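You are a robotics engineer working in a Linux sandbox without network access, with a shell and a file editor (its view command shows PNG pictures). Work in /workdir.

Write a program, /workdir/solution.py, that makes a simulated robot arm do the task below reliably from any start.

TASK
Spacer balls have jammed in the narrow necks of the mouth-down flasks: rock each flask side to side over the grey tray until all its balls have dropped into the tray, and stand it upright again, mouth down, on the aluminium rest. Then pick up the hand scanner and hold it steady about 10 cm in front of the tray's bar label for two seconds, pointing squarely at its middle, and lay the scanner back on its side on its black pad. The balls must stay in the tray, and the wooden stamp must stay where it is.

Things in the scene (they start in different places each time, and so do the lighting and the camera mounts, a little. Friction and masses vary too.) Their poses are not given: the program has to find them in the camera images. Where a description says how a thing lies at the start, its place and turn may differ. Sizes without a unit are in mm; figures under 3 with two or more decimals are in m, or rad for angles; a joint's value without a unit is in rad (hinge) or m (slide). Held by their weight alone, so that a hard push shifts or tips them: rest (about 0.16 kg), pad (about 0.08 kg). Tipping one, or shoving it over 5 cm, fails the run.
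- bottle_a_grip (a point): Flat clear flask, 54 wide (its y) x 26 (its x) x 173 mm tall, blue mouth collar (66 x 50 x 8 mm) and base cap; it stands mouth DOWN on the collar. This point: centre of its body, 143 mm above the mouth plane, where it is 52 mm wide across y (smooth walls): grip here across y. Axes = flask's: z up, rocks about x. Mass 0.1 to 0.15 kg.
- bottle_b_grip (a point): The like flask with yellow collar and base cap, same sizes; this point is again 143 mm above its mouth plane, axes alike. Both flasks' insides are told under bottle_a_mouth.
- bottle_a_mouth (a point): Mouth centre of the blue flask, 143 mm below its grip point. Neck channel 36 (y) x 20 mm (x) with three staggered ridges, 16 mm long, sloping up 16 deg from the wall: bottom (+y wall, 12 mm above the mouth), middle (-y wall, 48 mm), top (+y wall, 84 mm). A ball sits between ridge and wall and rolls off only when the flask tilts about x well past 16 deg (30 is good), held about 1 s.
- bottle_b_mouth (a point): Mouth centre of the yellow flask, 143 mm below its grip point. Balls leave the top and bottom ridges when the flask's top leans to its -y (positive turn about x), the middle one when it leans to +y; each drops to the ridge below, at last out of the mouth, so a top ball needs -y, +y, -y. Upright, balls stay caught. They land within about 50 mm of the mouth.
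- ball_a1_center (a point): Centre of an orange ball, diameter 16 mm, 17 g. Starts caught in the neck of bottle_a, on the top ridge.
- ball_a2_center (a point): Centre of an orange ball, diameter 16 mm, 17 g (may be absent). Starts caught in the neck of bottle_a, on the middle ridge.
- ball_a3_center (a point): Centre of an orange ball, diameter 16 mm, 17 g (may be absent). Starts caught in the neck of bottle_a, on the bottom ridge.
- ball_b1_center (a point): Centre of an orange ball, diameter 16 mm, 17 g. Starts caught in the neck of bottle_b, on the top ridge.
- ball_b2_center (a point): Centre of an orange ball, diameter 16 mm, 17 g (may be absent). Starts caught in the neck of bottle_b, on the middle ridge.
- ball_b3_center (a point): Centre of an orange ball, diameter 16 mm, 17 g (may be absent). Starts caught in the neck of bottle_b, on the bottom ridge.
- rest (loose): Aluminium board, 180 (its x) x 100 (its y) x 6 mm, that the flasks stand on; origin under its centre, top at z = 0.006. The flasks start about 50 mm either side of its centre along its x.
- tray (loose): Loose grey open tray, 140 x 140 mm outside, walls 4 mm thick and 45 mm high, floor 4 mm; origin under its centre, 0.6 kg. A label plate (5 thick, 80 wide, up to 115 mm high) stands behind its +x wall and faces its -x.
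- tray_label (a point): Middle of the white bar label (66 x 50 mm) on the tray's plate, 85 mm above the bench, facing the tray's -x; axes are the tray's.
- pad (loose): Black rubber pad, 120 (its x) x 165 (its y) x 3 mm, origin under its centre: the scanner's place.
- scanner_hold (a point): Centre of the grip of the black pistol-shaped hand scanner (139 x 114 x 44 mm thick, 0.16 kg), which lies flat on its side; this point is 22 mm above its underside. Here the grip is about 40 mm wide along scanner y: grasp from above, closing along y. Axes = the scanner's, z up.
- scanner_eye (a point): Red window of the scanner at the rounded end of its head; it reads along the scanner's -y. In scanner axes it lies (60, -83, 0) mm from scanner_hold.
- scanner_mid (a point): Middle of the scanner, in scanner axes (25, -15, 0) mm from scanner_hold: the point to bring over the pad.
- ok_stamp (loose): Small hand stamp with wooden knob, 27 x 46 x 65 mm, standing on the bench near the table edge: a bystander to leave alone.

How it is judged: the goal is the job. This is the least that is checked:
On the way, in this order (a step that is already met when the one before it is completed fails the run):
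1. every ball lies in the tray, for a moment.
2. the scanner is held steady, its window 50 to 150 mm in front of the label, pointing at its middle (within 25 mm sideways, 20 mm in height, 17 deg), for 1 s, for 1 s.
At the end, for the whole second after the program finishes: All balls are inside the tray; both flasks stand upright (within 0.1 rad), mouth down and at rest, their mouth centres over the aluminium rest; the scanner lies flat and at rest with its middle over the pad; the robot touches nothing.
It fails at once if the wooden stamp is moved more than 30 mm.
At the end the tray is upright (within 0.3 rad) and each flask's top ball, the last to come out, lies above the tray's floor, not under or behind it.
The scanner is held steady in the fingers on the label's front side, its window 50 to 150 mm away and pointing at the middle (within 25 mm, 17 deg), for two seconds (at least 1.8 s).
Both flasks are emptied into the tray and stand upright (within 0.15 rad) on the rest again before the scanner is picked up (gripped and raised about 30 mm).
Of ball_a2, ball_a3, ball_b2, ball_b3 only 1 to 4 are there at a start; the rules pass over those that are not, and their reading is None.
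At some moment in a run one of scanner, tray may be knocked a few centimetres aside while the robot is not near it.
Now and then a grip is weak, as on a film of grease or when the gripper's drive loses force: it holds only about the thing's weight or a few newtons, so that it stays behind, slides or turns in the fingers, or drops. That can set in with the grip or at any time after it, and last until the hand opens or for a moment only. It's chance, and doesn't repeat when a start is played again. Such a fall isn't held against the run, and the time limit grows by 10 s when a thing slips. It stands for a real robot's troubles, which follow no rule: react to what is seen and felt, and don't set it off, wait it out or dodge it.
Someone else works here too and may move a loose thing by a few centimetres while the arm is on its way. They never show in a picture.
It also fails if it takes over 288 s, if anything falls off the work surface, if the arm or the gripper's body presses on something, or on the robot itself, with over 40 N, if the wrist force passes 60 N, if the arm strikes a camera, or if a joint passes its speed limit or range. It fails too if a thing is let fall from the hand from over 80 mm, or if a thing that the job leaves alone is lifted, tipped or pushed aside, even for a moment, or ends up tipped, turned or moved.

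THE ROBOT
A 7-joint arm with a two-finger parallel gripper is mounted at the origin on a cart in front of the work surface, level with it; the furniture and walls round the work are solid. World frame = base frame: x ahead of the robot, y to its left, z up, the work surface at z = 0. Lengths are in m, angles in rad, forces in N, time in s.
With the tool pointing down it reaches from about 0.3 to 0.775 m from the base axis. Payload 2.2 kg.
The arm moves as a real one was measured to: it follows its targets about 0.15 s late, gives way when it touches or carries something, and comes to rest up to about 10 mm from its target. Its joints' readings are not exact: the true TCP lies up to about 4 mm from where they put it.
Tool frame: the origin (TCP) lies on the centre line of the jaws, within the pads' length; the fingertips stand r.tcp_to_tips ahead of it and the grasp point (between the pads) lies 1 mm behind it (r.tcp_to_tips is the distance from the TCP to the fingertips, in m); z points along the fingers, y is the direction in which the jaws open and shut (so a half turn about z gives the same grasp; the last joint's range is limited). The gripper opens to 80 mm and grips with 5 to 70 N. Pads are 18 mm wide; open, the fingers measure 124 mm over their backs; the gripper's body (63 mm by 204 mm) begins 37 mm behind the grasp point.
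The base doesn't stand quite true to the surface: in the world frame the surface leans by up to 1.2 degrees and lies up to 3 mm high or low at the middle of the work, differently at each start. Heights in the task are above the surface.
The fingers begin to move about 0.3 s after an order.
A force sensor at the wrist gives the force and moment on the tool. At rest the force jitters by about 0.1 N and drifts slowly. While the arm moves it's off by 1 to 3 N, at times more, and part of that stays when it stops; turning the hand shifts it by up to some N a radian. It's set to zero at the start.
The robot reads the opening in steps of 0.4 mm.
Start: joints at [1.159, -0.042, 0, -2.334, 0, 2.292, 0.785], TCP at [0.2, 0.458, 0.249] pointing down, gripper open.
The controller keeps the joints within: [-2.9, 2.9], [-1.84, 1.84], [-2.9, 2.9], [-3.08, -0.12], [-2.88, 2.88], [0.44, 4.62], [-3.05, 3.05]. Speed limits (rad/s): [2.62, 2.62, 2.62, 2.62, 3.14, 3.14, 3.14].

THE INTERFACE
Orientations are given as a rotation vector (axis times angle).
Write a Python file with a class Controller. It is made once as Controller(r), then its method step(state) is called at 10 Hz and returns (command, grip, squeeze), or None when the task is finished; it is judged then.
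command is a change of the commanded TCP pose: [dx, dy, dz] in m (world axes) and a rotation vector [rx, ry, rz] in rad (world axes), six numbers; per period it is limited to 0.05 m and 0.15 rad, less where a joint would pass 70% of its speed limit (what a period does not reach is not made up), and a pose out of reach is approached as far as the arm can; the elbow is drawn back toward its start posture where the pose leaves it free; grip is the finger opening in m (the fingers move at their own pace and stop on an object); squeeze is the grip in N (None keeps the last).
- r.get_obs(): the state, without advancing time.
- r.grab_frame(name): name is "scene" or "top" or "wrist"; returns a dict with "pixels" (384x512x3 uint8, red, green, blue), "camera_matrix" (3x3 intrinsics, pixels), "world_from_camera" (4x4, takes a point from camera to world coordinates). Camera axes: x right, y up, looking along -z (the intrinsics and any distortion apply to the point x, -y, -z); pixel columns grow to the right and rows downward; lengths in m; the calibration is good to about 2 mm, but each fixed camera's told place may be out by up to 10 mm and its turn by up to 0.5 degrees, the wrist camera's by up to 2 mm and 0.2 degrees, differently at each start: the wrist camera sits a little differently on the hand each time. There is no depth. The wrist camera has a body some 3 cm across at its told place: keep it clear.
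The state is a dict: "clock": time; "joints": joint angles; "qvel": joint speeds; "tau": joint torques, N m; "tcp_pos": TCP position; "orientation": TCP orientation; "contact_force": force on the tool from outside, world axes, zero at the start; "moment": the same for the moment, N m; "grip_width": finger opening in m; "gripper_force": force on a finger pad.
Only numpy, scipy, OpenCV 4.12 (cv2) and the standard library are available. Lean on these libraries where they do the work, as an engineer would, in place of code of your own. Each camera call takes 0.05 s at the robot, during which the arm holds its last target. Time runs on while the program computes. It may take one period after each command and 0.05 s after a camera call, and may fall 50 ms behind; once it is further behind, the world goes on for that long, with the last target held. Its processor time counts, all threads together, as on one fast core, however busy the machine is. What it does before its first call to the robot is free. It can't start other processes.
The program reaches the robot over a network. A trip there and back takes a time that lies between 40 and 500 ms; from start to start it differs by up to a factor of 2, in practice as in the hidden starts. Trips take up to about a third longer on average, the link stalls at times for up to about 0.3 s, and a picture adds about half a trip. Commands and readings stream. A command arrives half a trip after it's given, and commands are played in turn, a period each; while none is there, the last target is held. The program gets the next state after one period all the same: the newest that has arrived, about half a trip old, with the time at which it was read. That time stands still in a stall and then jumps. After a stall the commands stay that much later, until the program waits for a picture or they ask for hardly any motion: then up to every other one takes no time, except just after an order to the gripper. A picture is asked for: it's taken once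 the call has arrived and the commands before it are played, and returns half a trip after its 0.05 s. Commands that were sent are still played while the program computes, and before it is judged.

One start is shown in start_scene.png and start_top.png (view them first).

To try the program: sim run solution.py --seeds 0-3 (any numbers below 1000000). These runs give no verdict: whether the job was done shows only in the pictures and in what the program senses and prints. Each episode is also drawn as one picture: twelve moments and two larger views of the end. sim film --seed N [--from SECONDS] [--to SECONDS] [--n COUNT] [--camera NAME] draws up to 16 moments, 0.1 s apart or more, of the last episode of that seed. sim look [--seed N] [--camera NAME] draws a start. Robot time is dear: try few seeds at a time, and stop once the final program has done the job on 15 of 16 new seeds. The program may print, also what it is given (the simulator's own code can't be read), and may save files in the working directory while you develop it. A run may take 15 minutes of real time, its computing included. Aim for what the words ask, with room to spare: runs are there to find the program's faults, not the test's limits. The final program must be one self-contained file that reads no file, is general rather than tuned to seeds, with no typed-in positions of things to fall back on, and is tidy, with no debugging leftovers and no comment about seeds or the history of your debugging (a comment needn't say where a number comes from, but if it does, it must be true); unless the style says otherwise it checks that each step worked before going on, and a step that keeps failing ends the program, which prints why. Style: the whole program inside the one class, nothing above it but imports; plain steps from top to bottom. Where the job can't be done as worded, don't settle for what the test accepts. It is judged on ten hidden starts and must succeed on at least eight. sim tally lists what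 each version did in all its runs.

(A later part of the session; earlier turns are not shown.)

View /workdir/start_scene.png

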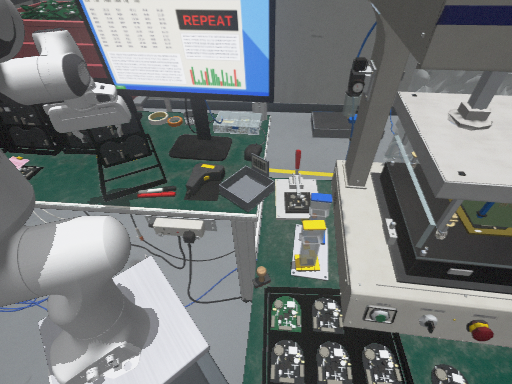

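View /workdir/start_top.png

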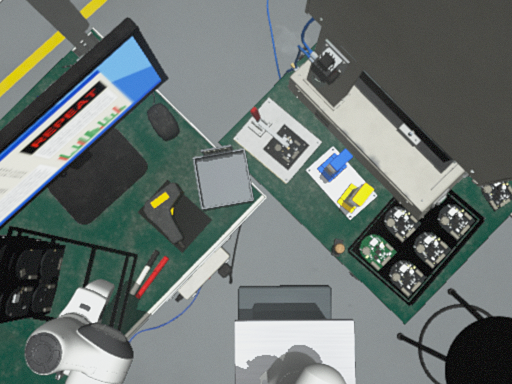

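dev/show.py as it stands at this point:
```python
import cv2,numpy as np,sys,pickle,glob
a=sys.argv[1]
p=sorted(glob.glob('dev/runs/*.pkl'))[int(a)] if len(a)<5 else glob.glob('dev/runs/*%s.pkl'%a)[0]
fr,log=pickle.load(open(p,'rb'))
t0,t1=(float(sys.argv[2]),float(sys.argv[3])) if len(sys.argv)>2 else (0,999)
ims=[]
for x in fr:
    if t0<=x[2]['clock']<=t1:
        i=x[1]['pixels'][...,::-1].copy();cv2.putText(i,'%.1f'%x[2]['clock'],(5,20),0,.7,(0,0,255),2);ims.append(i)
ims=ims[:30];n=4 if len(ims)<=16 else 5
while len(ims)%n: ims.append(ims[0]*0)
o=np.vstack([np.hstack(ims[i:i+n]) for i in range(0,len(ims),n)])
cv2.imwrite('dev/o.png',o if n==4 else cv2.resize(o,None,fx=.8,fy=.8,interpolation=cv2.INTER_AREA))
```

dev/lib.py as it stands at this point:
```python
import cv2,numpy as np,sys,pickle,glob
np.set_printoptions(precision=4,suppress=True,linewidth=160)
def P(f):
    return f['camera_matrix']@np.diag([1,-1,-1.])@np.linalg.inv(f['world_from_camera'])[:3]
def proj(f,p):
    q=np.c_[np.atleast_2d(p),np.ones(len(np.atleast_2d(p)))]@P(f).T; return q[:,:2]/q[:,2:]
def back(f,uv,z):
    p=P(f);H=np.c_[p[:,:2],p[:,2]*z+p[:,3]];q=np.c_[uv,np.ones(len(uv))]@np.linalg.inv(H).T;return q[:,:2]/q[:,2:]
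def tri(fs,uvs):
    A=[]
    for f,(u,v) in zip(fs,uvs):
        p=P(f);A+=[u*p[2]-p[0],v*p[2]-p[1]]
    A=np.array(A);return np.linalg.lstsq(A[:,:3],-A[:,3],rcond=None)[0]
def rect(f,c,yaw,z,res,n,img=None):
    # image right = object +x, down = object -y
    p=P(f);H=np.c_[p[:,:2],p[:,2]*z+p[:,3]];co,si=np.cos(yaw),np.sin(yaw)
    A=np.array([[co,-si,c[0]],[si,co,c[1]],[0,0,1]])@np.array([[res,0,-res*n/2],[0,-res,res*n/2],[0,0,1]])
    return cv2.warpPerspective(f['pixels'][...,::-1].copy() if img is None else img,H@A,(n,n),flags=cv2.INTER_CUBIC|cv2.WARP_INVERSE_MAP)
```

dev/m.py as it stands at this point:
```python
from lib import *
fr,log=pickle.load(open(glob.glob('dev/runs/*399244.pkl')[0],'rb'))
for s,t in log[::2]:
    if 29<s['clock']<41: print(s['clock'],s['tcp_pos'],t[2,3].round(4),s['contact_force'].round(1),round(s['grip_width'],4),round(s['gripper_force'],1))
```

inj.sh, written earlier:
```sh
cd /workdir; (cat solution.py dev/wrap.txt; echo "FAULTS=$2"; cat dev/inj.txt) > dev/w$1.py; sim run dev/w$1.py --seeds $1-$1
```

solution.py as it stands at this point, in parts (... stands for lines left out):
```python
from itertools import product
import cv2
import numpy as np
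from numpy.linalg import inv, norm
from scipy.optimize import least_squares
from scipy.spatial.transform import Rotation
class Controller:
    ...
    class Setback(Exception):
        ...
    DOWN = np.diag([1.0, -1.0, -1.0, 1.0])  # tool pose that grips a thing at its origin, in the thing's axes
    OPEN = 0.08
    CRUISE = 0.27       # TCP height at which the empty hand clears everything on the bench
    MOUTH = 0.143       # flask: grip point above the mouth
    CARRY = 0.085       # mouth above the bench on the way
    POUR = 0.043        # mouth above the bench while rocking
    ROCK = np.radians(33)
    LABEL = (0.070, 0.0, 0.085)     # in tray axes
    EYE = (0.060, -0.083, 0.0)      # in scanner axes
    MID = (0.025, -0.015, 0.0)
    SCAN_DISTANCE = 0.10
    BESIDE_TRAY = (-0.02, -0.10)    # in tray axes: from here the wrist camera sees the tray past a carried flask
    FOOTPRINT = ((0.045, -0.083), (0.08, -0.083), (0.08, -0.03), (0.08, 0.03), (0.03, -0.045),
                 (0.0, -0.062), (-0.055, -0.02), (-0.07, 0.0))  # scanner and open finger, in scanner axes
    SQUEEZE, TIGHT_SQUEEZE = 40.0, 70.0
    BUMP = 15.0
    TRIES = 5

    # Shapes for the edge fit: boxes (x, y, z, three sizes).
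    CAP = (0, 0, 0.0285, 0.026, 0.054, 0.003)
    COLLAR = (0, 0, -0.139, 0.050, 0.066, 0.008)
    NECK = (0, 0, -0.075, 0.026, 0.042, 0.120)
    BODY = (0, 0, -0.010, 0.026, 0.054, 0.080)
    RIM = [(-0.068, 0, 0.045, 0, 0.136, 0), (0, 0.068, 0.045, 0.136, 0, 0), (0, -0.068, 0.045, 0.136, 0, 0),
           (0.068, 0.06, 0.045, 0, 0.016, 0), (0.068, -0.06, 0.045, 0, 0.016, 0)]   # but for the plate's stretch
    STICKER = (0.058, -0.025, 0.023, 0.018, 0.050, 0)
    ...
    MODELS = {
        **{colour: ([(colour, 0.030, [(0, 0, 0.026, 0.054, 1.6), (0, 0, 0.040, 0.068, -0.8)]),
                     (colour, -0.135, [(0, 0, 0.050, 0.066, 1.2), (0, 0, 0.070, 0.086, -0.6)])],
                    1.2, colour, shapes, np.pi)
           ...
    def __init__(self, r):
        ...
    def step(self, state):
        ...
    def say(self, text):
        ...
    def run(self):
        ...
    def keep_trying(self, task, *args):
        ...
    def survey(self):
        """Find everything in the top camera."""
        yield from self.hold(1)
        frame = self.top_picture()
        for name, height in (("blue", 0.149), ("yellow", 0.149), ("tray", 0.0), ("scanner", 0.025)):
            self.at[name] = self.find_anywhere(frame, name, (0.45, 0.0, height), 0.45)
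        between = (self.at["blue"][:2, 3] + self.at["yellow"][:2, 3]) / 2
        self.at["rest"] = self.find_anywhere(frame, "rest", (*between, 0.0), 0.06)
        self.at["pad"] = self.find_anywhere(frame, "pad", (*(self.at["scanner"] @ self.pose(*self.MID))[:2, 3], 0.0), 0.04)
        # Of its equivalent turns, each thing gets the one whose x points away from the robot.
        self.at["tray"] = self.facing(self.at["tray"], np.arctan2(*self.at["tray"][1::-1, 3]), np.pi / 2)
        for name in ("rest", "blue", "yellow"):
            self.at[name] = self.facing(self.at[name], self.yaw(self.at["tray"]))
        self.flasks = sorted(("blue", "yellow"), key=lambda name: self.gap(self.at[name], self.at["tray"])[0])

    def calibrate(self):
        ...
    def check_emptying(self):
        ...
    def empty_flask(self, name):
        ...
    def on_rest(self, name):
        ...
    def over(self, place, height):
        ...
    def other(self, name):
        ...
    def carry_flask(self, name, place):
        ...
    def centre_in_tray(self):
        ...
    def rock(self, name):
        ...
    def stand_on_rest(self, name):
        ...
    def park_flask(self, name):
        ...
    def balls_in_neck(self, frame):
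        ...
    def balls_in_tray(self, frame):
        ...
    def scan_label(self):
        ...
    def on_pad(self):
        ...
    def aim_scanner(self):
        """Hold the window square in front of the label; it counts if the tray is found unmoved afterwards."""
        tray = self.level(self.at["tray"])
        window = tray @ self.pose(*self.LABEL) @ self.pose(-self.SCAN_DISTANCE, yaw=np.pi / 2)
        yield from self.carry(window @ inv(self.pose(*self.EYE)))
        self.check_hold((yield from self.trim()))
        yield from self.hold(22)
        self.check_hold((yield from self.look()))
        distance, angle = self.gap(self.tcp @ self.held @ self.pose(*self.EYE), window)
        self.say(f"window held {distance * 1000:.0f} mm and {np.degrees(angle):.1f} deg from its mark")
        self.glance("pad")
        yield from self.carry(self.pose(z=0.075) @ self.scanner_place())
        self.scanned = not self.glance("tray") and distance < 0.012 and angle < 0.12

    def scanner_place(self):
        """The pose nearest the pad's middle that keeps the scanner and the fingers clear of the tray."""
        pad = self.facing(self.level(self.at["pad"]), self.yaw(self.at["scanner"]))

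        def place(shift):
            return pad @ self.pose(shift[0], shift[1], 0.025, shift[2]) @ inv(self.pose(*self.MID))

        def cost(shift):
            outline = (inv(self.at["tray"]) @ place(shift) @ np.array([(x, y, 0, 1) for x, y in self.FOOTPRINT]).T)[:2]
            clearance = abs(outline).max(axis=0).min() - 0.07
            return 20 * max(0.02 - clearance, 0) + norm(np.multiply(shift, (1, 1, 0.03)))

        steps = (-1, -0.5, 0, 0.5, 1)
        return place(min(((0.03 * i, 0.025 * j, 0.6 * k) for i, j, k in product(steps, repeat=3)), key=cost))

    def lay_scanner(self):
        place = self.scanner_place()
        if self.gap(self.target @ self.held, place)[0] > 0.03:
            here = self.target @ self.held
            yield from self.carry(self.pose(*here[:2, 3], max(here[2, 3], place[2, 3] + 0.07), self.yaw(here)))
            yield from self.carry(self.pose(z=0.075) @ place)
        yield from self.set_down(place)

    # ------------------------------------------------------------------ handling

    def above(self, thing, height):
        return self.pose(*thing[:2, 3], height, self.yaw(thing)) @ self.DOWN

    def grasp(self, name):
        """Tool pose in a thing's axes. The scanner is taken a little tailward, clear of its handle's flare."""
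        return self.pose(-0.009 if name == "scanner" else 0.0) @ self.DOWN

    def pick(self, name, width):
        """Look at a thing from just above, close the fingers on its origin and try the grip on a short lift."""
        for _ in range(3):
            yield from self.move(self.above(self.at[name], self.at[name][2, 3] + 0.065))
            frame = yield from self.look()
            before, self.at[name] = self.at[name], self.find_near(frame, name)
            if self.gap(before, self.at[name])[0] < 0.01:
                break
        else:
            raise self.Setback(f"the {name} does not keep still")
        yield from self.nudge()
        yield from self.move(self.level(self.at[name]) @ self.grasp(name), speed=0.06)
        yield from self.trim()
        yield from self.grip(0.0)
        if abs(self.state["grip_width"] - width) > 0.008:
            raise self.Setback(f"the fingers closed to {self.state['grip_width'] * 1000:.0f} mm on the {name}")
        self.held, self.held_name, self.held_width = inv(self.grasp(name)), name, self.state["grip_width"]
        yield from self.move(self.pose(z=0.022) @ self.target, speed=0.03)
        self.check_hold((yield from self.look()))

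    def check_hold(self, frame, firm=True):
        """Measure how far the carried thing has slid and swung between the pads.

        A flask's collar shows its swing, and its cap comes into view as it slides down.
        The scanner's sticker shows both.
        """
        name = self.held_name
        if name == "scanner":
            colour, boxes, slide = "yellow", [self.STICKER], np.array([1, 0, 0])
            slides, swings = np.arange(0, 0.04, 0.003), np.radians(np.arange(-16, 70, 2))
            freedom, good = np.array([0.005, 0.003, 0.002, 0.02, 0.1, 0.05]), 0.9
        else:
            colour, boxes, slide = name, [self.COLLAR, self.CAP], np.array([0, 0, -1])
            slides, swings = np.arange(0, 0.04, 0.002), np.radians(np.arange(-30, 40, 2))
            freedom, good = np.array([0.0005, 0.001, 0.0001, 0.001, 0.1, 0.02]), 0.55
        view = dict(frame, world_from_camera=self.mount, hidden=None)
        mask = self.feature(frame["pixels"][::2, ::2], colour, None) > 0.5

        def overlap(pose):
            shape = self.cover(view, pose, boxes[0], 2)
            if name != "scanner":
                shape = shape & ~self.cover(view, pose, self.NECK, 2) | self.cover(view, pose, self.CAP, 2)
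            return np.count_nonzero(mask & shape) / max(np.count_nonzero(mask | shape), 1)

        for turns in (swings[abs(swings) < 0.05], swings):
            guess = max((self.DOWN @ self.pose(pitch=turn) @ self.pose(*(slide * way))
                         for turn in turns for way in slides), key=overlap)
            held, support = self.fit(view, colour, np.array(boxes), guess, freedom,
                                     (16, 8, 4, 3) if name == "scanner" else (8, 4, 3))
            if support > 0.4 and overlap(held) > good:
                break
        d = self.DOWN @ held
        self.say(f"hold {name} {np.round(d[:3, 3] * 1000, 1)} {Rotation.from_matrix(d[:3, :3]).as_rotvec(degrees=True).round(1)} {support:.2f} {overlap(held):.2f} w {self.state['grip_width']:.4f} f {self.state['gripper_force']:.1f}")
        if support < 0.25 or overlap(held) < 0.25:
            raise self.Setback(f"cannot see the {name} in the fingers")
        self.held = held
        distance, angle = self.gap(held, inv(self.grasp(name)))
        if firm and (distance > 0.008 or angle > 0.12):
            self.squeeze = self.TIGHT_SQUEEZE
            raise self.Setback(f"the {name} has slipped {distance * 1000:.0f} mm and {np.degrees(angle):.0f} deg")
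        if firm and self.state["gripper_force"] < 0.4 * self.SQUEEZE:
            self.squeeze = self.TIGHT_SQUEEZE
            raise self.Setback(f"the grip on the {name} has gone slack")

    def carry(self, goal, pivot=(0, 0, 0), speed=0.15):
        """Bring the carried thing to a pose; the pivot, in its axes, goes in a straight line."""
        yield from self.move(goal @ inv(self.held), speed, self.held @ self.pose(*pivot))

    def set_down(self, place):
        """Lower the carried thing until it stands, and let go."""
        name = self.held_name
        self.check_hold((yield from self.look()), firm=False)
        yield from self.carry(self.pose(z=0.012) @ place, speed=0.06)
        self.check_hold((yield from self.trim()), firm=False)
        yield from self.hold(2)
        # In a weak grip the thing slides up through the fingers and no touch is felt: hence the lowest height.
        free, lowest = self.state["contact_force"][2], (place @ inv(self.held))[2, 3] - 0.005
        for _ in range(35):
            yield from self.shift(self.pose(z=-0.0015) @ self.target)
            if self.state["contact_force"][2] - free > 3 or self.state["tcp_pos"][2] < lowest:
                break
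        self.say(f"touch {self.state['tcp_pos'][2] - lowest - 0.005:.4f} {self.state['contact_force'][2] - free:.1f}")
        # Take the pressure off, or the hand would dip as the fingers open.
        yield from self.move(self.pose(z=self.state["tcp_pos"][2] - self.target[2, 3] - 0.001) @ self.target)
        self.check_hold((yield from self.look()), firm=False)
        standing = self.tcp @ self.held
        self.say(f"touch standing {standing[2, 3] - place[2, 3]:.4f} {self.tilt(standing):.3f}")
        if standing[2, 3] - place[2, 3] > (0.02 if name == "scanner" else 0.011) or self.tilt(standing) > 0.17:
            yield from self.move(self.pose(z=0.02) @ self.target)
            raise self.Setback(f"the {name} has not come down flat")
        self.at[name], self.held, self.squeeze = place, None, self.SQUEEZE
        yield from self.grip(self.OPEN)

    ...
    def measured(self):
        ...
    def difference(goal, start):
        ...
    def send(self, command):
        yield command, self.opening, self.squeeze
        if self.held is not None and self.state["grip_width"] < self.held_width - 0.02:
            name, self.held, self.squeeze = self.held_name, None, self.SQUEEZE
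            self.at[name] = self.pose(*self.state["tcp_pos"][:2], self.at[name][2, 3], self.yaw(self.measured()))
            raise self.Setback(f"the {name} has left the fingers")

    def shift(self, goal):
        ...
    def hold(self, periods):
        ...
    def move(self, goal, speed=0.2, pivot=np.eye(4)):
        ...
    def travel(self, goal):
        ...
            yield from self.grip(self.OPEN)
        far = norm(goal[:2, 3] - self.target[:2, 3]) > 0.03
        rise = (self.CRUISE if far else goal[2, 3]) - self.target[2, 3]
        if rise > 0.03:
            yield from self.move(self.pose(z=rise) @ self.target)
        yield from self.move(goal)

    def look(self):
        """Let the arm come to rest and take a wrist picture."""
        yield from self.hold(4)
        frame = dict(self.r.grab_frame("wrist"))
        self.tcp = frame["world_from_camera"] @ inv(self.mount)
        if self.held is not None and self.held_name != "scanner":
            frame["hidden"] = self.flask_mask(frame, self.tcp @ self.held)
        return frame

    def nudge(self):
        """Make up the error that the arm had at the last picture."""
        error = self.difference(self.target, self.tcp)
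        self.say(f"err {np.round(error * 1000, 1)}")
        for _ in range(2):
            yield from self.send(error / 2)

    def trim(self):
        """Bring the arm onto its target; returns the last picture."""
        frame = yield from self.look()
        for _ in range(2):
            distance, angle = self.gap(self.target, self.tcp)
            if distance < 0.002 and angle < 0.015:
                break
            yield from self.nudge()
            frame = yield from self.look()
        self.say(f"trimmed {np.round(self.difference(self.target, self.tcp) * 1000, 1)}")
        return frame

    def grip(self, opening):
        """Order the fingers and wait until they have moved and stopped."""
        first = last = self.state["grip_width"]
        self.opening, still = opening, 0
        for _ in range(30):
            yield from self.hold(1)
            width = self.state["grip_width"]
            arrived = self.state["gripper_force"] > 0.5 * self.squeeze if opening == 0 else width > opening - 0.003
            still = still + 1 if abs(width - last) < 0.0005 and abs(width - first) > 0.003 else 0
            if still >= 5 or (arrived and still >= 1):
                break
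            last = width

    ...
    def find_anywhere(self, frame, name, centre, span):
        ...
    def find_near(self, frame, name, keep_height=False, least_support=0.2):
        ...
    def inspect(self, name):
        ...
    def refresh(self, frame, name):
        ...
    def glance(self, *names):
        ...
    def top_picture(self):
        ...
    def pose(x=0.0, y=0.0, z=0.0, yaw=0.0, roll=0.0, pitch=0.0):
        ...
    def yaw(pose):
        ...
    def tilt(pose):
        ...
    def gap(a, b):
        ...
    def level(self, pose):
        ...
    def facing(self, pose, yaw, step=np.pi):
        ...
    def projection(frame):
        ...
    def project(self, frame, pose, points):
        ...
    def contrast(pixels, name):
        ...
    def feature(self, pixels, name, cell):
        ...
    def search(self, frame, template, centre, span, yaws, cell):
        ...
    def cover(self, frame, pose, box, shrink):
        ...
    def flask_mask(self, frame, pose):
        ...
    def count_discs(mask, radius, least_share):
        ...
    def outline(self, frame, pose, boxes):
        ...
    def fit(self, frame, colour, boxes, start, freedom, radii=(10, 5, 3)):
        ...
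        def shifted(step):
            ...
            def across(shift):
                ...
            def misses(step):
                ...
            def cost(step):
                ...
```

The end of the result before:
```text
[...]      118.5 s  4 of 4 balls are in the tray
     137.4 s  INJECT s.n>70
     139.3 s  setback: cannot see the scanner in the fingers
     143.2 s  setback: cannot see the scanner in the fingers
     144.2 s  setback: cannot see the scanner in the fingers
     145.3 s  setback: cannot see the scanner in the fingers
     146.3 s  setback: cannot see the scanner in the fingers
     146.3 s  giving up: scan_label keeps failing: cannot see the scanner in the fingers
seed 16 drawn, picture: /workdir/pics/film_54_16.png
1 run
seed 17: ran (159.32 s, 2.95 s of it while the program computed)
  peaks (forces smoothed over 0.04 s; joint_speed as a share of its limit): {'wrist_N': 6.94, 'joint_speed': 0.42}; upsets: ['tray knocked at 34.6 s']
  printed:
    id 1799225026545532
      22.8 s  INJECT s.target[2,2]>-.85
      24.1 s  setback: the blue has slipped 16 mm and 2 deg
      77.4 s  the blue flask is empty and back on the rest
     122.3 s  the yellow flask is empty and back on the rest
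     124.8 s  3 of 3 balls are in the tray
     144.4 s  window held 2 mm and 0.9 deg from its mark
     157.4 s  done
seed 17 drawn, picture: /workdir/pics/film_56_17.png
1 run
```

```bash
cd /workdir; awk '$1>156' dev/runs/*495803.txt; echo; awk '$1>134' dev/runs/*247284.txt; grep -h touch dev/runs/*.txt | cut -c8- | paste - - ; python3 dev/show.py 495803 160 186; cp dev/o.png dev/o2.png;python3 dev/show.py 247284 136 145;cat > dev/m.py <<'E'
from lib import *
for i in ('495803',):
  fr,log=pickle.load(open(glob.glob('dev/runs/*%s.pkl'%i)[0],'rb'))
  for s,t in log[::3]:
    if 160<s['clock']<176: print(s['clock'],s['tcp_pos'],t[:3,3],s['joints'].round(1),s['contact_force'].round(1),round(s['grip_width'],4))
E
python3 dev/m.py
```

View /workdir/dev/o2.png

View /workdir/dev/o.png

```text
 158.6 INJECT s.n>45
 159.4 err [ -1.2  -5.4   3.9 -13.4   1.5  25.4]
 160.6 err [ -1.8  -0.9   3.5 -11.1  -2.5   4.4]
 161.7 trimmed [-1.9 -0.7  1.2 -4.7 -2.6 -0.1]
 161.7 hold scanner [10.4 -0.2 -2. ] [ 0.2 14.7  0.3] 1.00 0.99 w 0.0431 f 5.0
 161.7 setback: the scanner has slipped 2 mm and 15 deg
 165.8 hold scanner [10.6 -0.4 -4.9] [ 0.2 24.9 -0.6] 1.00 0.95 w 0.0431 f 5.0
 168.0 err [  4.4   2.6  -2.9  11.8 -27.3 -35.1]
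 169.1 err [ 0.3  2.8 -0.8  0.3 -4.4  0.8]
 170.2 trimmed [0.1 0.5 0.9 1.1 0.9 1.9]
 170.2 hold scanner [10.6 -0.4 -4.8] [ 0.4 25.  -0.6] 1.00 0.95 w 0.0431 f 5.0
 172.7 touch -0.0038 3.6
 173.4 hold scanner [10.6 -0.5 -3.4] [ 0.7 23.3 -0.3] 1.00 0.97 w 0.0431 f 5.1
 173.4 touch standing -0.0026 0.035
 178.1 see scanner w [403.7 309.9  26.6] [ 0.   0.  50.2] 1.03 1.00
 178.1 see pad w [431.5 322.2   0.9] [ 0.1  0.1 49.5] 0.43 0.81
 180.2 see scanner w [391.8 320.   26.8] [ 0.4 -0.1 50.2] 0.70 0.44
 181.5 see scanner w [385.3 331.5  26.8] [ 2.1 -2.1 46.7] 0.39 0.29
 181.5 setback: cannot see the scanner
 183.9 see scanner w [401.7 316.1  27.4] [ 0.   0.  47.4] 1.01 1.00
 183.9 see pad w [431.5 322.7   0.9] [ 0.1  0.1 49.5] 0.43 0.82
 185.8 see scanner w [389.8 326.2  27.3] [ 0.   0.4 47.8] 0.70 0.45
 187.3 see scanner w [388.7 331.2  27.7] [-0.1  0.8 44.4] 0.41 0.31
 187.3 setback: cannot see the scanner
 189.7 see scanner w [399.7 322.2  27.4] [ 0.   0.  44.3] 1.01 1.00
 189.7 see pad w [431.4 322.7   0.9] [ 0.   0.2 49.5] 0.43 0.83
 191.7 see scanner w [391.6 330.2  27.3] [ 0.   0.1 44.5] 0.72 0.49
 192.9 see scanner w [413.6 360.2  27.3] [ 0.   0.  48.5] 0.45 0.00
 192.9 setback: cannot see the scanner
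 195.5 see scanner w [399.8 323.8  27.8] [ 0.   0.  44.4] 0.99 1.00
 195.5 see pad w [431.4 322.7   0.9] [ 0.   0.1 49.5] 0.43 0.82
 197.5 see scanner w [391.7 331.7  27.6] [ 0.7  0.2 44.3] 0.68 0.48
 198.9 see scanner w [387.8 335.8  27.6] [ 0.6  0.2 44.4] 0.45 0.34
 198.9 setback: cannot see the scanner
 198.9 giving up: scan_label keeps failing: cannot see the scanner

 134.2 err [ -1.4  -3.2   2.9 -20.3  13.4   5.3]
 135.2 err [ -1.   -2.    1.7 -16.6  -3.    3.4]
 136.3 trimmed [-1.1 -0.4  2.2 -3.  -1.3 -6.8]
 136.3 hold scanner [ 9.4  1.1 -0.4] [-0.1  1.6 -0.9] 1.00 0.98 w 0.0420 f 39.7
 137.4 INJECT s.n>70
 139.3 hold scanner [ 9.8 -0.8 -4.9] [-0.1 23.6 -0.1] 0.17 0.27 w 0.0438 f 0.0
 139.3 setback: cannot see the scanner in the fingers
 143.2 hold scanner [0. 0. 0.] [  0. -16.   0.] 0.00 0.00 w 0.0438 f 0.0
 143.2 setback: cannot see the scanner in the fingers
 144.2 hold scanner [0. 0. 0.] [  0. -16.   0.] 0.00 0.00 w 0.0438 f 0.0
 144.2 setback: cannot see the scanner in the fingers
 145.3 hold scanner [0. 0. 0.] [  0. -16.   0.] 0.00 0.00 w 0.0438 f 0.0
 145.3 setback: cannot see the scanner in the fingers
 146.3 hold scanner [0. 0. 0.] [  0. -16.   0.] 0.00 0.00 w 0.0438 f 0.0
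 146.3 setback: cannot see the scanner in the fingers
 146.3 giving up: scan_label keeps failing: cannot see the scanner in the fingers
touch -0.0060 1.8	touch standing 0.0025 0.023
touch 0.0004 4.1	touch standing 0.0023 0.011
touch 0.0021 4.0	touch standing 0.0020 0.002
touch -0.0020 4.4	touch standing -0.0023 0.018
touch -0.0069 1.9	touch standing -0.0030 0.023
touch -0.0002 3.5	touch standing -0.0003 0.003
touch 0.0017 3.4	touch standing 0.0017 0.001
touch -0.0038 3.6	touch standing -0.0026 0.035
touch 0.0005 4.3	touch standing 0.0004 0.005
touch -0.0060 1.5	touch standing -0.0026 0.006
touch 0.0021 3.3	touch standing 0.0022 0.010
touch -0.0015 10.7	touch standing -0.0015 0.002
touch -0.0028 3.5	touch standing -0.0029 0.002
touch 0.0017 4.6	touch standing 0.0016 0.019
160.0917 [0.4984 0.0572 0.0811] [0.4972 0.0518 0.085 ] [-0.   0.3  0.1 -2.4  0.   2.7 -1.3] [ 0.7 -0.8 -1.5] 0.0431
160.3583 [0.4984 0.0572 0.0811] [0.4972 0.0518 0.085 ] [-0.   0.3  0.1 -2.4  0.   2.7 -1.3] [ 0.5 -0.7 -1.5] 0.0431
161.1083 [0.4989 0.0525 0.0814] [0.4972 0.0518 0.085 ] [-0.   0.3  0.1 -2.4  0.   2.7 -1.3] [ 0.7 -1.1 -1.3] 0.0431
161.4333 [0.499  0.0525 0.0814] [0.4972 0.0518 0.085 ] [-0.   0.3  0.1 -2.4  0.   2.7 -1.3] [ 0.5 -0.7 -1.4] 0.0431
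162.2917 [0.499  0.0524 0.0837] [0.4972 0.0518 0.0854] [ 0.   0.3  0.1 -2.4  0.   2.7 -1.3] [ 0.8 -0.8 -1.5] 0.0431
162.6667 [0.499  0.0524 0.0837] [0.4972 0.0518 0.0901] [ 0.   0.3  0.1 -2.4  0.   2.7 -1.3] [ 0.5 -0.8 -1.3] 0.0431
162.9667 [0.4977 0.0513 0.0849] [0.4972 0.0518 0.0948] [-0.   0.3  0.1 -2.4  0.   2.6 -1.4] [-0.2 -1.  -1.2] 0.0431
163.225 [0.4977 0.0468 0.0908] [0.4955 0.0559 0.0953] [-0.   0.3  0.1 -2.3  0.1  2.5 -1.5] [ 0.4 -0.9 -1.7] 0.0431
163.5417 [0.4966 0.047  0.0966] [0.487  0.077  0.0957] [-0.1  0.3  0.1 -2.3  0.2  2.5 -1.5] [ 0.6 -0.9 -2.3] 0.0431
163.825 [0.4951 0.0564 0.0968] [0.4723 0.1132 0.0964] [-0.1  0.3  0.1 -2.3  0.3  2.5 -1.5] [ 1.1 -1.9 -1.7] 0.0431
164.125 [0.4846 0.0842 0.0938] [0.4536 0.1594 0.0974] [-0.   0.3  0.2 -2.3  0.3  2.5 -1.4] [ 2.2 -1.9 -2.3] 0.0431
164.4167 [0.469  0.1254 0.0945] [0.4339 0.2086 0.0983] [ 0.   0.3  0.2 -2.4  0.4  2.6 -1.2] [-1.   0.1 -1.9] 0.0431
164.7583 [0.4458 0.181  0.0958] [0.4164 0.2535 0.0992] [ 0.1  0.2  0.2 -2.5  0.5  2.7 -0.9] [ 0.3 -0.5 -0.9] 0.0431
165.0417 [0.4266 0.2267 0.0968] [0.4036 0.2868 0.0999] [ 0.2  0.2  0.2 -2.5  0.5  2.8 -0.6] [ 0.5 -0.9 -1.7] 0.0431
165.3083 [0.4098 0.2656 0.0988] [0.3975 0.3031 0.1002] [ 0.4  0.2  0.2 -2.5  0.5  2.9 -0.3] [-1. -1. -0.] 0.0431
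165.6583 [0.3968 0.2958 0.1018] [0.397  0.3042 0.1002] [ 0.5  0.2  0.1 -2.5  0.4  3.   0.1] [-0.5  0.1 -1.1] 0.0431
166.5917 [0.3942 0.3025 0.1026] [0.397  0.3042 0.0989] [ 0.6  0.2  0.1 -2.5  0.4  3.   0.2] [ 0.2 -0.2 -1.9] 0.0431
166.8917 [0.3942 0.3024 0.1026] [0.3968 0.304  0.082 ] [ 0.6  0.2  0.1 -2.5  0.4  3.   0.2] [ 0.1  0.2 -1.7] 0.0431
167.175 [0.3919 0.3008 0.0974] [0.3965 0.3037 0.0561] [ 0.6  0.3  0.1 -2.6  0.4  3.   0.2] [-0.8 -0.1 -0.5] 0.0431
167.4667 [0.3893 0.2989 0.0738] [0.3963 0.3035 0.0391] [ 0.4  0.3  0.3 -2.6  0.4  3.2  0.1] [-1.5  1.2 -2.4] 0.0431
167.75 [0.391  0.2964 0.0494] [0.3963 0.3035 0.0378] [ 0.2  0.5  0.5 -2.6  0.4  3.4  0.1] [-0.7  0.5 -1.5] 0.0431
168.5333 [0.3934 0.3    0.0406] [0.3963 0.3035 0.0378] [ 0.2  0.5  0.5 -2.6  0.2  3.4  0.2] [-0.2 -0.4 -1.9] 0.0431
168.8583 [0.3936 0.3001 0.0408] [0.3963 0.3035 0.0378] [ 0.2  0.5  0.5 -2.6  0.2  3.4  0.2] [-0.3 -0.2 -1.8] 0.0431
169.65 [0.3963 0.3005 0.038 ] [0.3963 0.3035 0.0378] [ 0.2  0.5  0.4 -2.6  0.2  3.5  0.3] [-0.6 -0.1 -2.2] 0.0431
169.95 [0.3962 0.3006 0.0379] [0.3963 0.3035 0.0378] [ 0.2  0.5  0.4 -2.6  0.2  3.5  0.3] [-0.  -0.5 -1.7] 0.0431
170.8917 [0.3963 0.3031 0.0366] [0.3963 0.3035 0.0378] [ 0.3  0.5  0.3 -2.6  0.1  3.5  0.3] [-0.3 -0.  -1.8] 0.0431
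171.2083 [0.3964 0.3031 0.0366] [0.3963 0.3035 0.0348] [ 0.3  0.5  0.3 -2.6  0.1  3.5  0.3] [-0.3 -0.2 -1.9] 0.0431
171.4333 [0.3965 0.303  0.0362] [0.3963 0.3035 0.0303] [ 0.3  0.5  0.3 -2.6  0.1  3.5  0.3] [-0.1  0.  -1.9] 0.0431
171.7917 [0.3959 0.3022 0.0341] [0.3963 0.3035 0.0258] [ 0.3  0.5  0.3 -2.6  0.1  3.5  0.4] [ 0.1  0.1 -1.6] 0.0431
172.1167 [0.3954 0.3017 0.0292] [0.3963 0.3035 0.0213] [ 0.3  0.5  0.3 -2.6  0.1  3.5  0.4] [-0.2  0.3 -2.1] 0.0431
172.375 [0.3956 0.3018 0.0254] [0.3963 0.3035 0.0168] [ 0.3  0.6  0.3 -2.6  0.   3.5  0.4] [-0.  -0.2 -1.7] 0.0431
172.7 [0.3958 0.3018 0.0219] [0.3963 0.3035 0.0123] [ 0.4  0.6  0.3 -2.6  0.   3.5  0.4] [-1.8 -1.6  1.8] 0.0431
173.0 [0.3961 0.302  0.0217] [0.3963 0.3035 0.0209] [ 0.4  0.6  0.2 -2.6  0.   3.5  0.4] [-3.7 -2.8  6.2] 0.0431
173.3167 [0.3963 0.3022 0.0217] [0.3963 0.3035 0.0209] [ 0.4  0.6  0.2 -2.6 -0.   3.5  0.5] [-2.6 -2.6  4. ] 0.0431
174.0833 [0.3968 0.3027 0.0217] [0.3963 0.3035 0.0209] [ 0.4  0.6  0.2 -2.6 -0.   3.5  0.5] [-1.6 -1.4  1.4] 0.0431
174.3583 [0.3968 0.3027 0.0217] [0.3963 0.3035 0.0209] [ 0.4  0.6  0.2 -2.6 -0.   3.5  0.5] [-1.9 -2.1  2.5] 0.0427
174.6833 [0.3977 0.3035 0.0221] [0.3963 0.3035 0.0209] [ 0.4  0.6  0.2 -2.6 -0.   3.5  0.5] [-0.4 -0.1 -0.4] 0.0609
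174.9417 [0.3977 0.3035 0.0219] [0.3963 0.3035 0.0209] [ 0.4  0.6  0.2 -2.6 -0.   3.5  0.5] [-0.4 -0.1 -0.3] 0.0794
175.2833 [0.3977 0.3035 0.0218] [0.3963 0.3035 0.0317] [ 0.4  0.6  0.2 -2.6 -0.   3.5  0.5] [-0.2 -0.3 -0.4] 0.0801
175.5667 [0.3979 0.3038 0.0219] [0.3963 0.3035 0.0832] [ 0.4  0.6  0.2 -2.6 -0.1  3.5  0.5] [-0.4 -0.1 -0.2] 0.0801
175.7417 [0.401  0.3067 0.028 ] [0.3963 0.3035 0.1585] [ 0.4  0.6  0.2 -2.5 -0.1  3.5  0.5] [-1.3 -1.6 -0. ] 0.0801
```

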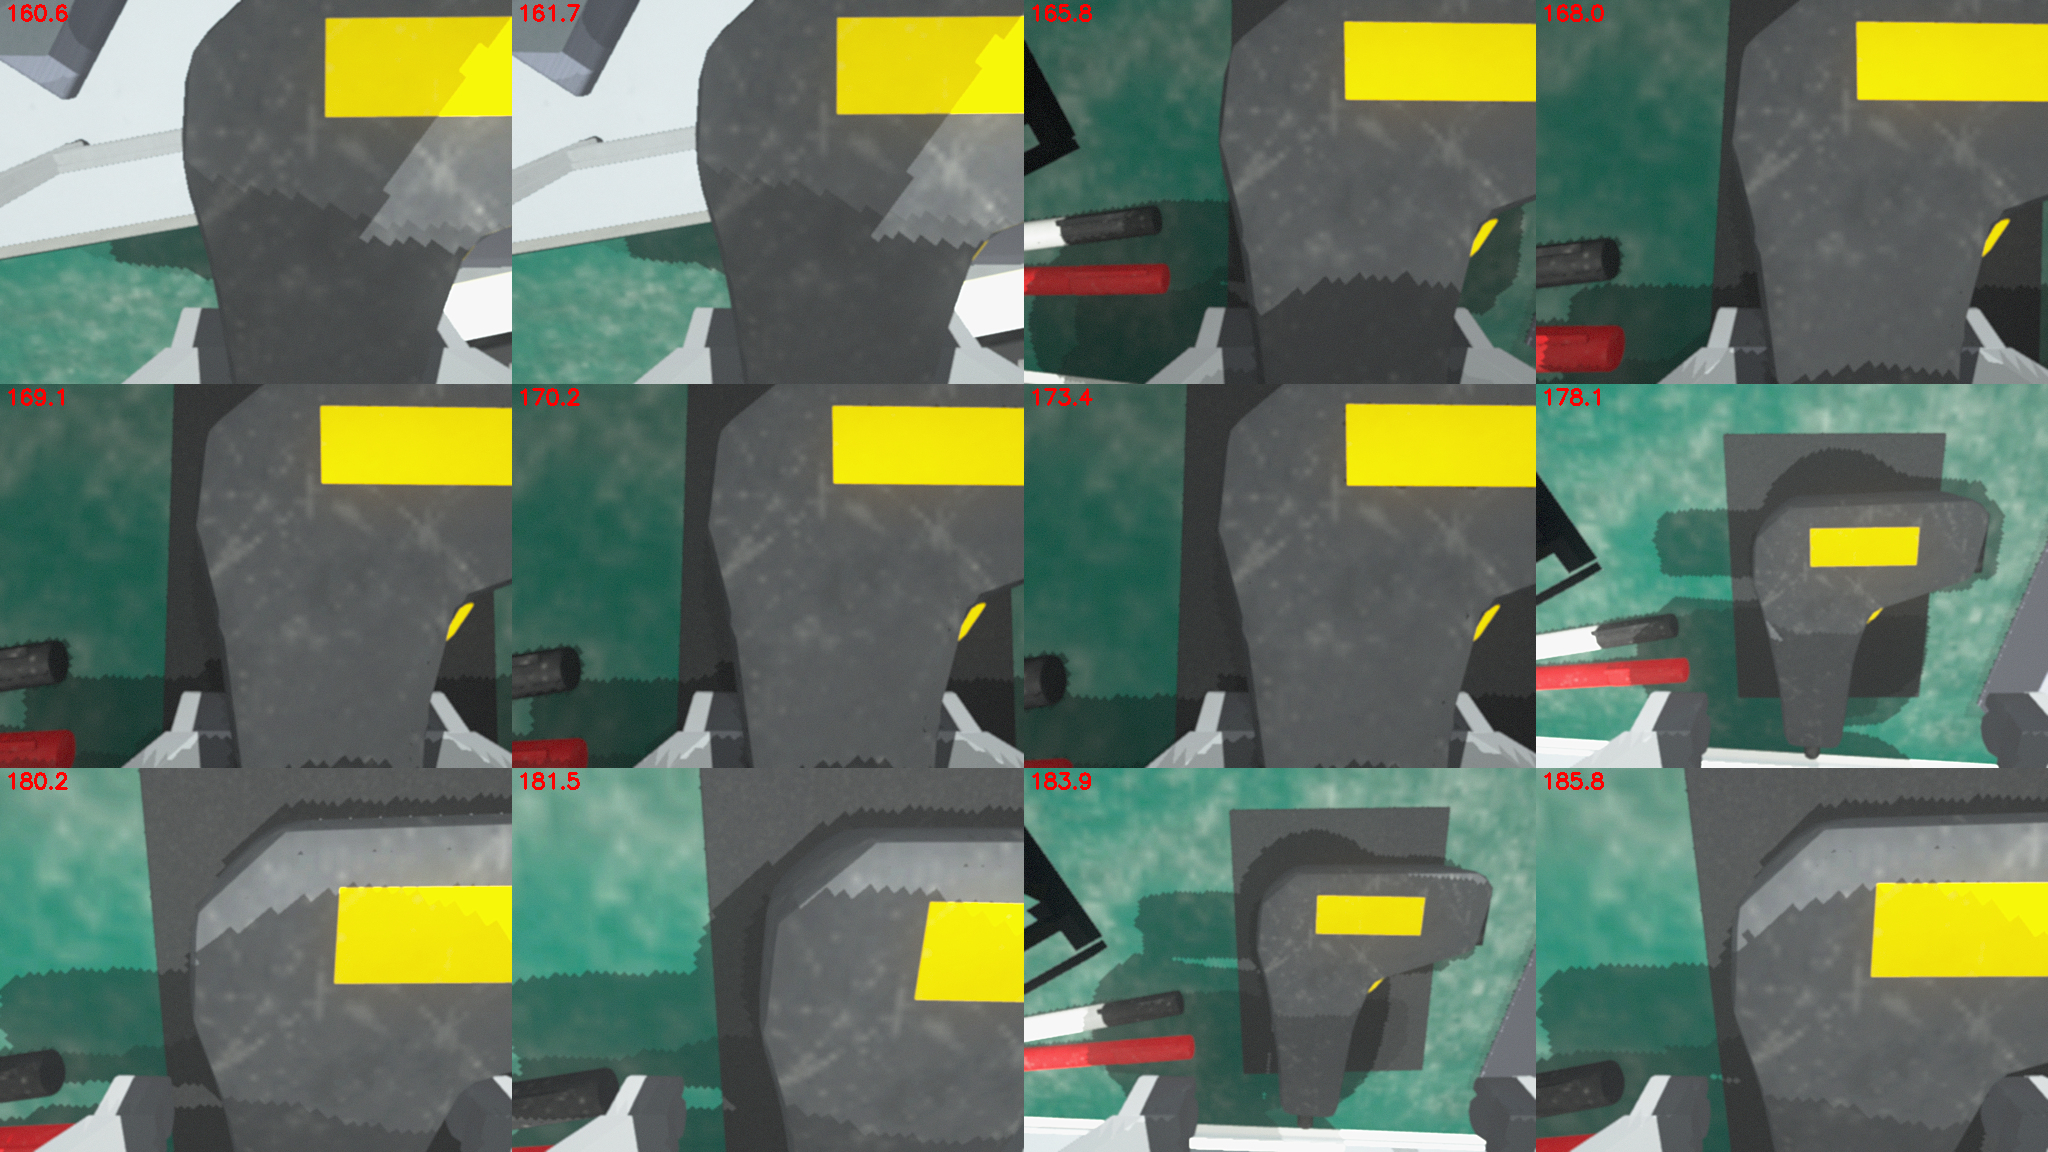

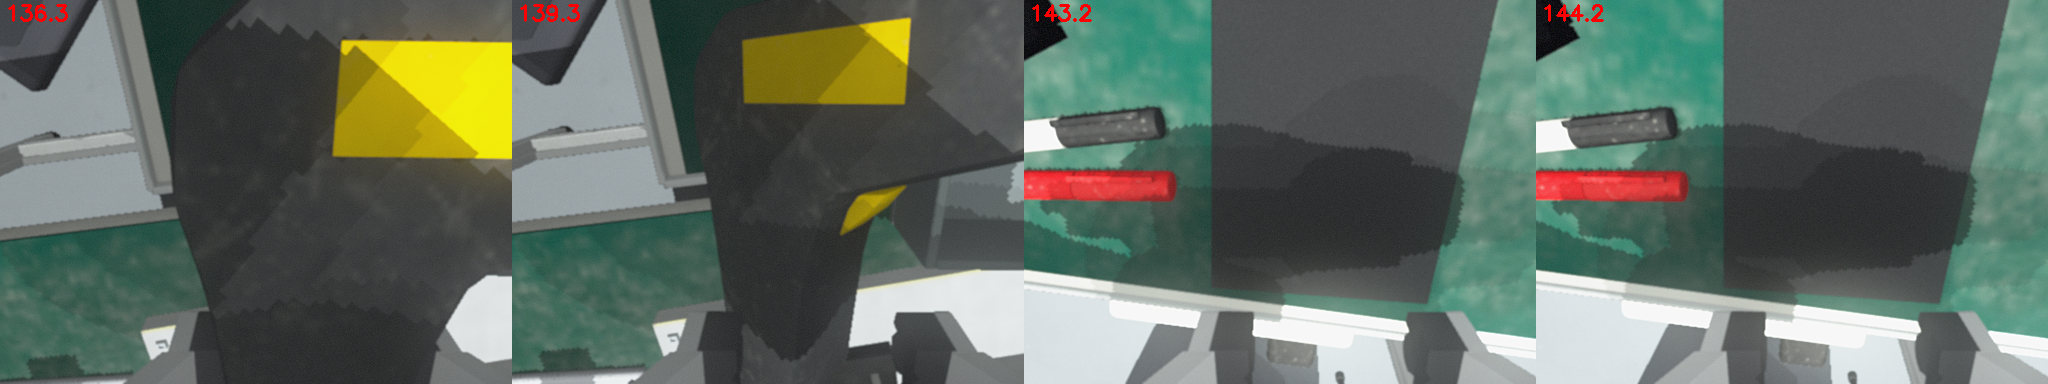

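```bash
cd /workdir; cat > dev/e11.py <<'E'
exec(open('dev/ed.py').read())
between("    def lay_scanner","    # ------------------------------------------------------------------ handling",'''    def lay_scanner(self):
        """Lay the scanner on its pad. If it droops, the hand stays upright and the head lands first."""
        place = self.scanner_place()
        swing = self.DOWN @ self.held
        swing[:3, 3] = 0
        here = self.target @ self.held
        if norm(here[:2, 3] - place[:2, 3]) > 0.02:
            height = place[2, 3] + 0.075 + self.sag()
            yield from self.move(self.pose(z=max(height - here[2, 3], 0)) @ self.target)
            yield from self.carry(self.pose(*place[:2, 3], height, self.yaw(place)) @ swing)
        yield from self.set_down(place)

    def sag(self):
        """How much lower the carried scanner's head hangs than it would if level."""
        return 0.085 * np.sin(self.tilt(self.DOWN @ self.held))

''')
rep('''        self.check_hold((yield from self.look()), firm=False)
        yield from self.carry(self.pose(z=0.012) @ place, speed=0.06)
''','''        hover = 0.012 if self.check_hold((yield from self.look()), firm=False) else 0.04
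        if name == "scanner":
            place, hover = place @ self.swing(), hover + self.sag()
        yield from self.carry(self.pose(z=hover) @ place, speed=0.06)
''')
rep('''        swing = self.DOWN @ self.held
        swing[:3, 3] = 0
''','')
rep("self.yaw(place)) @ swing)","self.yaw(place)) @ self.swing())")
rep('''    def sag(self):''','''    def swing(self):
        """The carried thing's turn from level, with the hand upright."""
        out = self.DOWN @ self.held
        out[:3, 3] = 0
        return out

    def sag(self):''')
rep("np.sin(self.tilt(self.DOWN @ self.held))","np.sin(self.tilt(self.swing()))")
rep("for _ in range(35):","for _ in range(int(hover / 0.0015) + 25):")
rep('''        if standing[2, 3] - place[2, 3] > (0.02 if name == "scanner" else 0.011) or self.tilt(standing) > 0.17:''',
'''        if name != "scanner" and (standing[2, 3] - place[2, 3] > 0.011 or self.tilt(standing) > 0.17):''')
rep('''place, None, self.SQUEEZE''','''self.level(place), None, self.SQUEEZE''')
rep('''            raise self.Setback(f"cannot see the {name} in the fingers")
''','''            if self.state["gripper_force"] < 0.1:
                self.lose()
            if firm:
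                raise self.Setback(f"cannot see the {name} in the fingers")
            return False
''')
rep('''has gone slack")
''','''has gone slack")
        return True

    def lose(self):
        """The carried thing is gone; it will be looked for under the hand."""
        name, self.held, self.squeeze = self.held_name, None, self.SQUEEZE
        self.at[name] = self.pose(*self.state["tcp_pos"][:2], self.at[name][2, 3], self.yaw(self.measured()))
        raise self.Setback(f"the {name} has left the fingers")
''')
between('''            name, self.held, self.squeeze = self.held_name, None, self.SQUEEZE
            self.at''','''
    def shift''','''            self.lose()
''')
rep("        The scanner's sticker shows both.\n","        The scanner's sticker shows both. With firm, any slip is a setback; returns whether the thing was seen.\n")
rep('''        yield from self.hold(4)
        frame = dict(self.r.grab_frame("wrist"))
        self.tcp = frame["world_from_camera"] @ inv(self.mount)
''','''        for last_try in (False, False, True):
            yield from self.hold(4)
            frame = dict(self.r.grab_frame("wrist"))
            self.tcp = frame["world_from_camera"] @ inv(self.mount)
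            if last_try or not np.any(np.array(self.gap(self.target, self.tcp)) > tolerance):
                break
            yield from self.nudge()
''')
rep('''    def look(self):
        """Let the arm come to rest and take a wrist picture."""''','''    def look(self, tolerance=(0.02, 0.08)):
        """Let the arm come to rest within a distance and an angle of its target, and take a wrist picture."""''')
between("    def trim(self)","    def grip(self","")
s=s.replace("self.trim()","self.look(self.EXACT)")
rep("    BUMP = 15.0\n","    EXACT = (0.002, 0.015)\n    BUMP = 15.0\n")
rep('''        for _ in range(2):
            yield from self.send(error / 2)''','''        periods = 2 + int(max(norm(error[:3]) / 0.008, norm(error[3:]) / 0.04))
        for _ in range(periods):
            yield from self.send(error / periods)''')
rep('''        pad = self.facing(self.level(self.at["pad"]), self.yaw(self.at["scanner"]))
''','''        pad = self.level(self.at["pad"])
''')
rep('''        self.flasks = sorted(''','''        self.at["pad"] = self.facing(self.at["pad"], self.yaw(self.at["scanner"]))
        self.flasks = sorted(''')
save()
E
python3 dev/e11.py; mv dev/runs/* dev/old
bash dev/inj.sh 13 "[('scanner','s.n>45',-.0002,None)]" > dev/i1.log &
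bash dev/inj.sh 16 "[('scanner','s.n>70',.02,6)]" > dev/i2.log &
bash dev/inj.sh 18 "[('flask','len(s.emptied)==1 and s.held_name not in s.emptied and s.n>30',.0003,None),('scanner','s.n>65',.001,2)]" > dev/i3.log &
bash dev/inj.sh 19 "[('flask','len(s.emptied)==1 and s.n>5',.0003,None),('scanner','s.n>32',.02,6)]" > dev/i4.log &
wait; cat dev/i?.log
```

```text
seed 13: ran (183.56 s, 2.86 s of it while the program computed)
  peaks (forces smoothed over 0.04 s; joint_speed as a share of its limit): {'wrist_N': 12.32, 'joint_speed': 0.41}; upsets: ['tray was moved 32 mm at 3.9 s', 'scanner knocked at 38.6 s']
  printed:
    id 1799225587474254
       7.0 s  setback: the tray has moved
      57.4 s  the blue flask is empty and back on the rest
     106.4 s  the yellow flask is empty and back on the rest
     109.2 s  3 of 3 balls are in the tray
     109.2 s  the scanner is 86 mm and 11 deg from where it was last seen
     126.4 s  INJECT s.n>45
     129.5 s  setback: the scanner has slipped 1 mm and 15 deg
     165.3 s  window held 2 mm and 0.4 deg from its mark
     181.5 s  done
seed 13 drawn, picture: /workdir/pics/film_60_13.png
1 run
seed 16: ran (173.14 s, 3.09 s of it while the program computed)
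  peaks (forces smoothed over 0.04 s; joint_speed as a share of its limit): {'wrist_N': 8.18, 'joint_speed': 0.38}; upsets: ['tray was moved 20 mm at 3.6 s']
  printed:
    id 1799225587870228
       6.7 s  setback: the tray has moved
      56.0 s  the yellow flask is empty and back on the rest
     104.4 s  the blue flask is empty and back on the rest
     107.1 s  5 of 5 balls are in the tray
     126.1 s  INJECT s.n>70
     127.9 s  setback: the scanner has left the fingers
     138.1 s  setback: the fingers closed to 54 mm on the scanner
     148.3 s  setback: the fingers closed to 54 mm on the scanner
     160.2 s  setback: the fingers closed to 53 mm on the scanner
     171.6 s  setback: the fingers closed to 52 mm on the scanner
     171.6 s  giving up: scan_label keeps failing: the fingers closed to 52 mm on the scanner
seed 16 drawn, picture: /workdir/pics/film_59_16.png
1 run
seed 18: ran (195.9 s, 2.56 s of it while the program computed)
  peaks (forces smoothed over 0.04 s; joint_speed as a share of its limit): {'wrist_N': 11.77, 'joint_speed': 0.36}; upsets: ['scanner knocked at 6.1 s', 'tray was moved 35 mm at 20.0 s']
  printed:
    id 1799225588538352
      51.4 s  the yellow flask is empty and back on the rest
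      64.0 s  INJECT len(s.emptied)==1 and s.held_name not in s.emptied and s.n>30
      66.9 s  setback: the blue has slipped 14 mm and 1 deg
     123.2 s  the blue flask is empty and back on the rest
     126.0 s  5 of 5 balls are in the tray
     144.1 s  INJECT s.n>65
     144.4 s  setback: the scanner has slipped 2 mm and 13 deg
     177.9 s  window held 4 mm and 1.0 deg from its mark
     193.8 s  done
seed 18 drawn, picture: /workdir/pics/film_58_18.png
1 run
seed 19: ran (160.37 s, 2.1 s of it while the program computed)
  peaks (forces smoothed over 0.04 s; joint_speed as a share of its limit): {'wrist_N': 15.01, 'joint_speed': 0.42}; upsets: ['tray knocked at 9.7 s']
  printed:
    id 1799225588285860
      16.6 s  the tray is 39 mm and 2 deg from where it was last seen
      39.9 s  INJECT len(s.emptied)==1 and s.n>5
      51.8 s  the yellow flask is empty and back on the rest
     101.2 s  the blue flask is empty and back on the rest
     103.9 s  3 of 3 balls are in the tray
     114.8 s  setback: the scanner has slipped 13 mm and 2 deg
     117.9 s  INJECT s.n>32
     144.4 s  window held 2 mm and 1.0 deg from its mark
     158.4 s  done
seed 19 drawn, picture: /workdir/pics/film_61_19.png
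1 run
```

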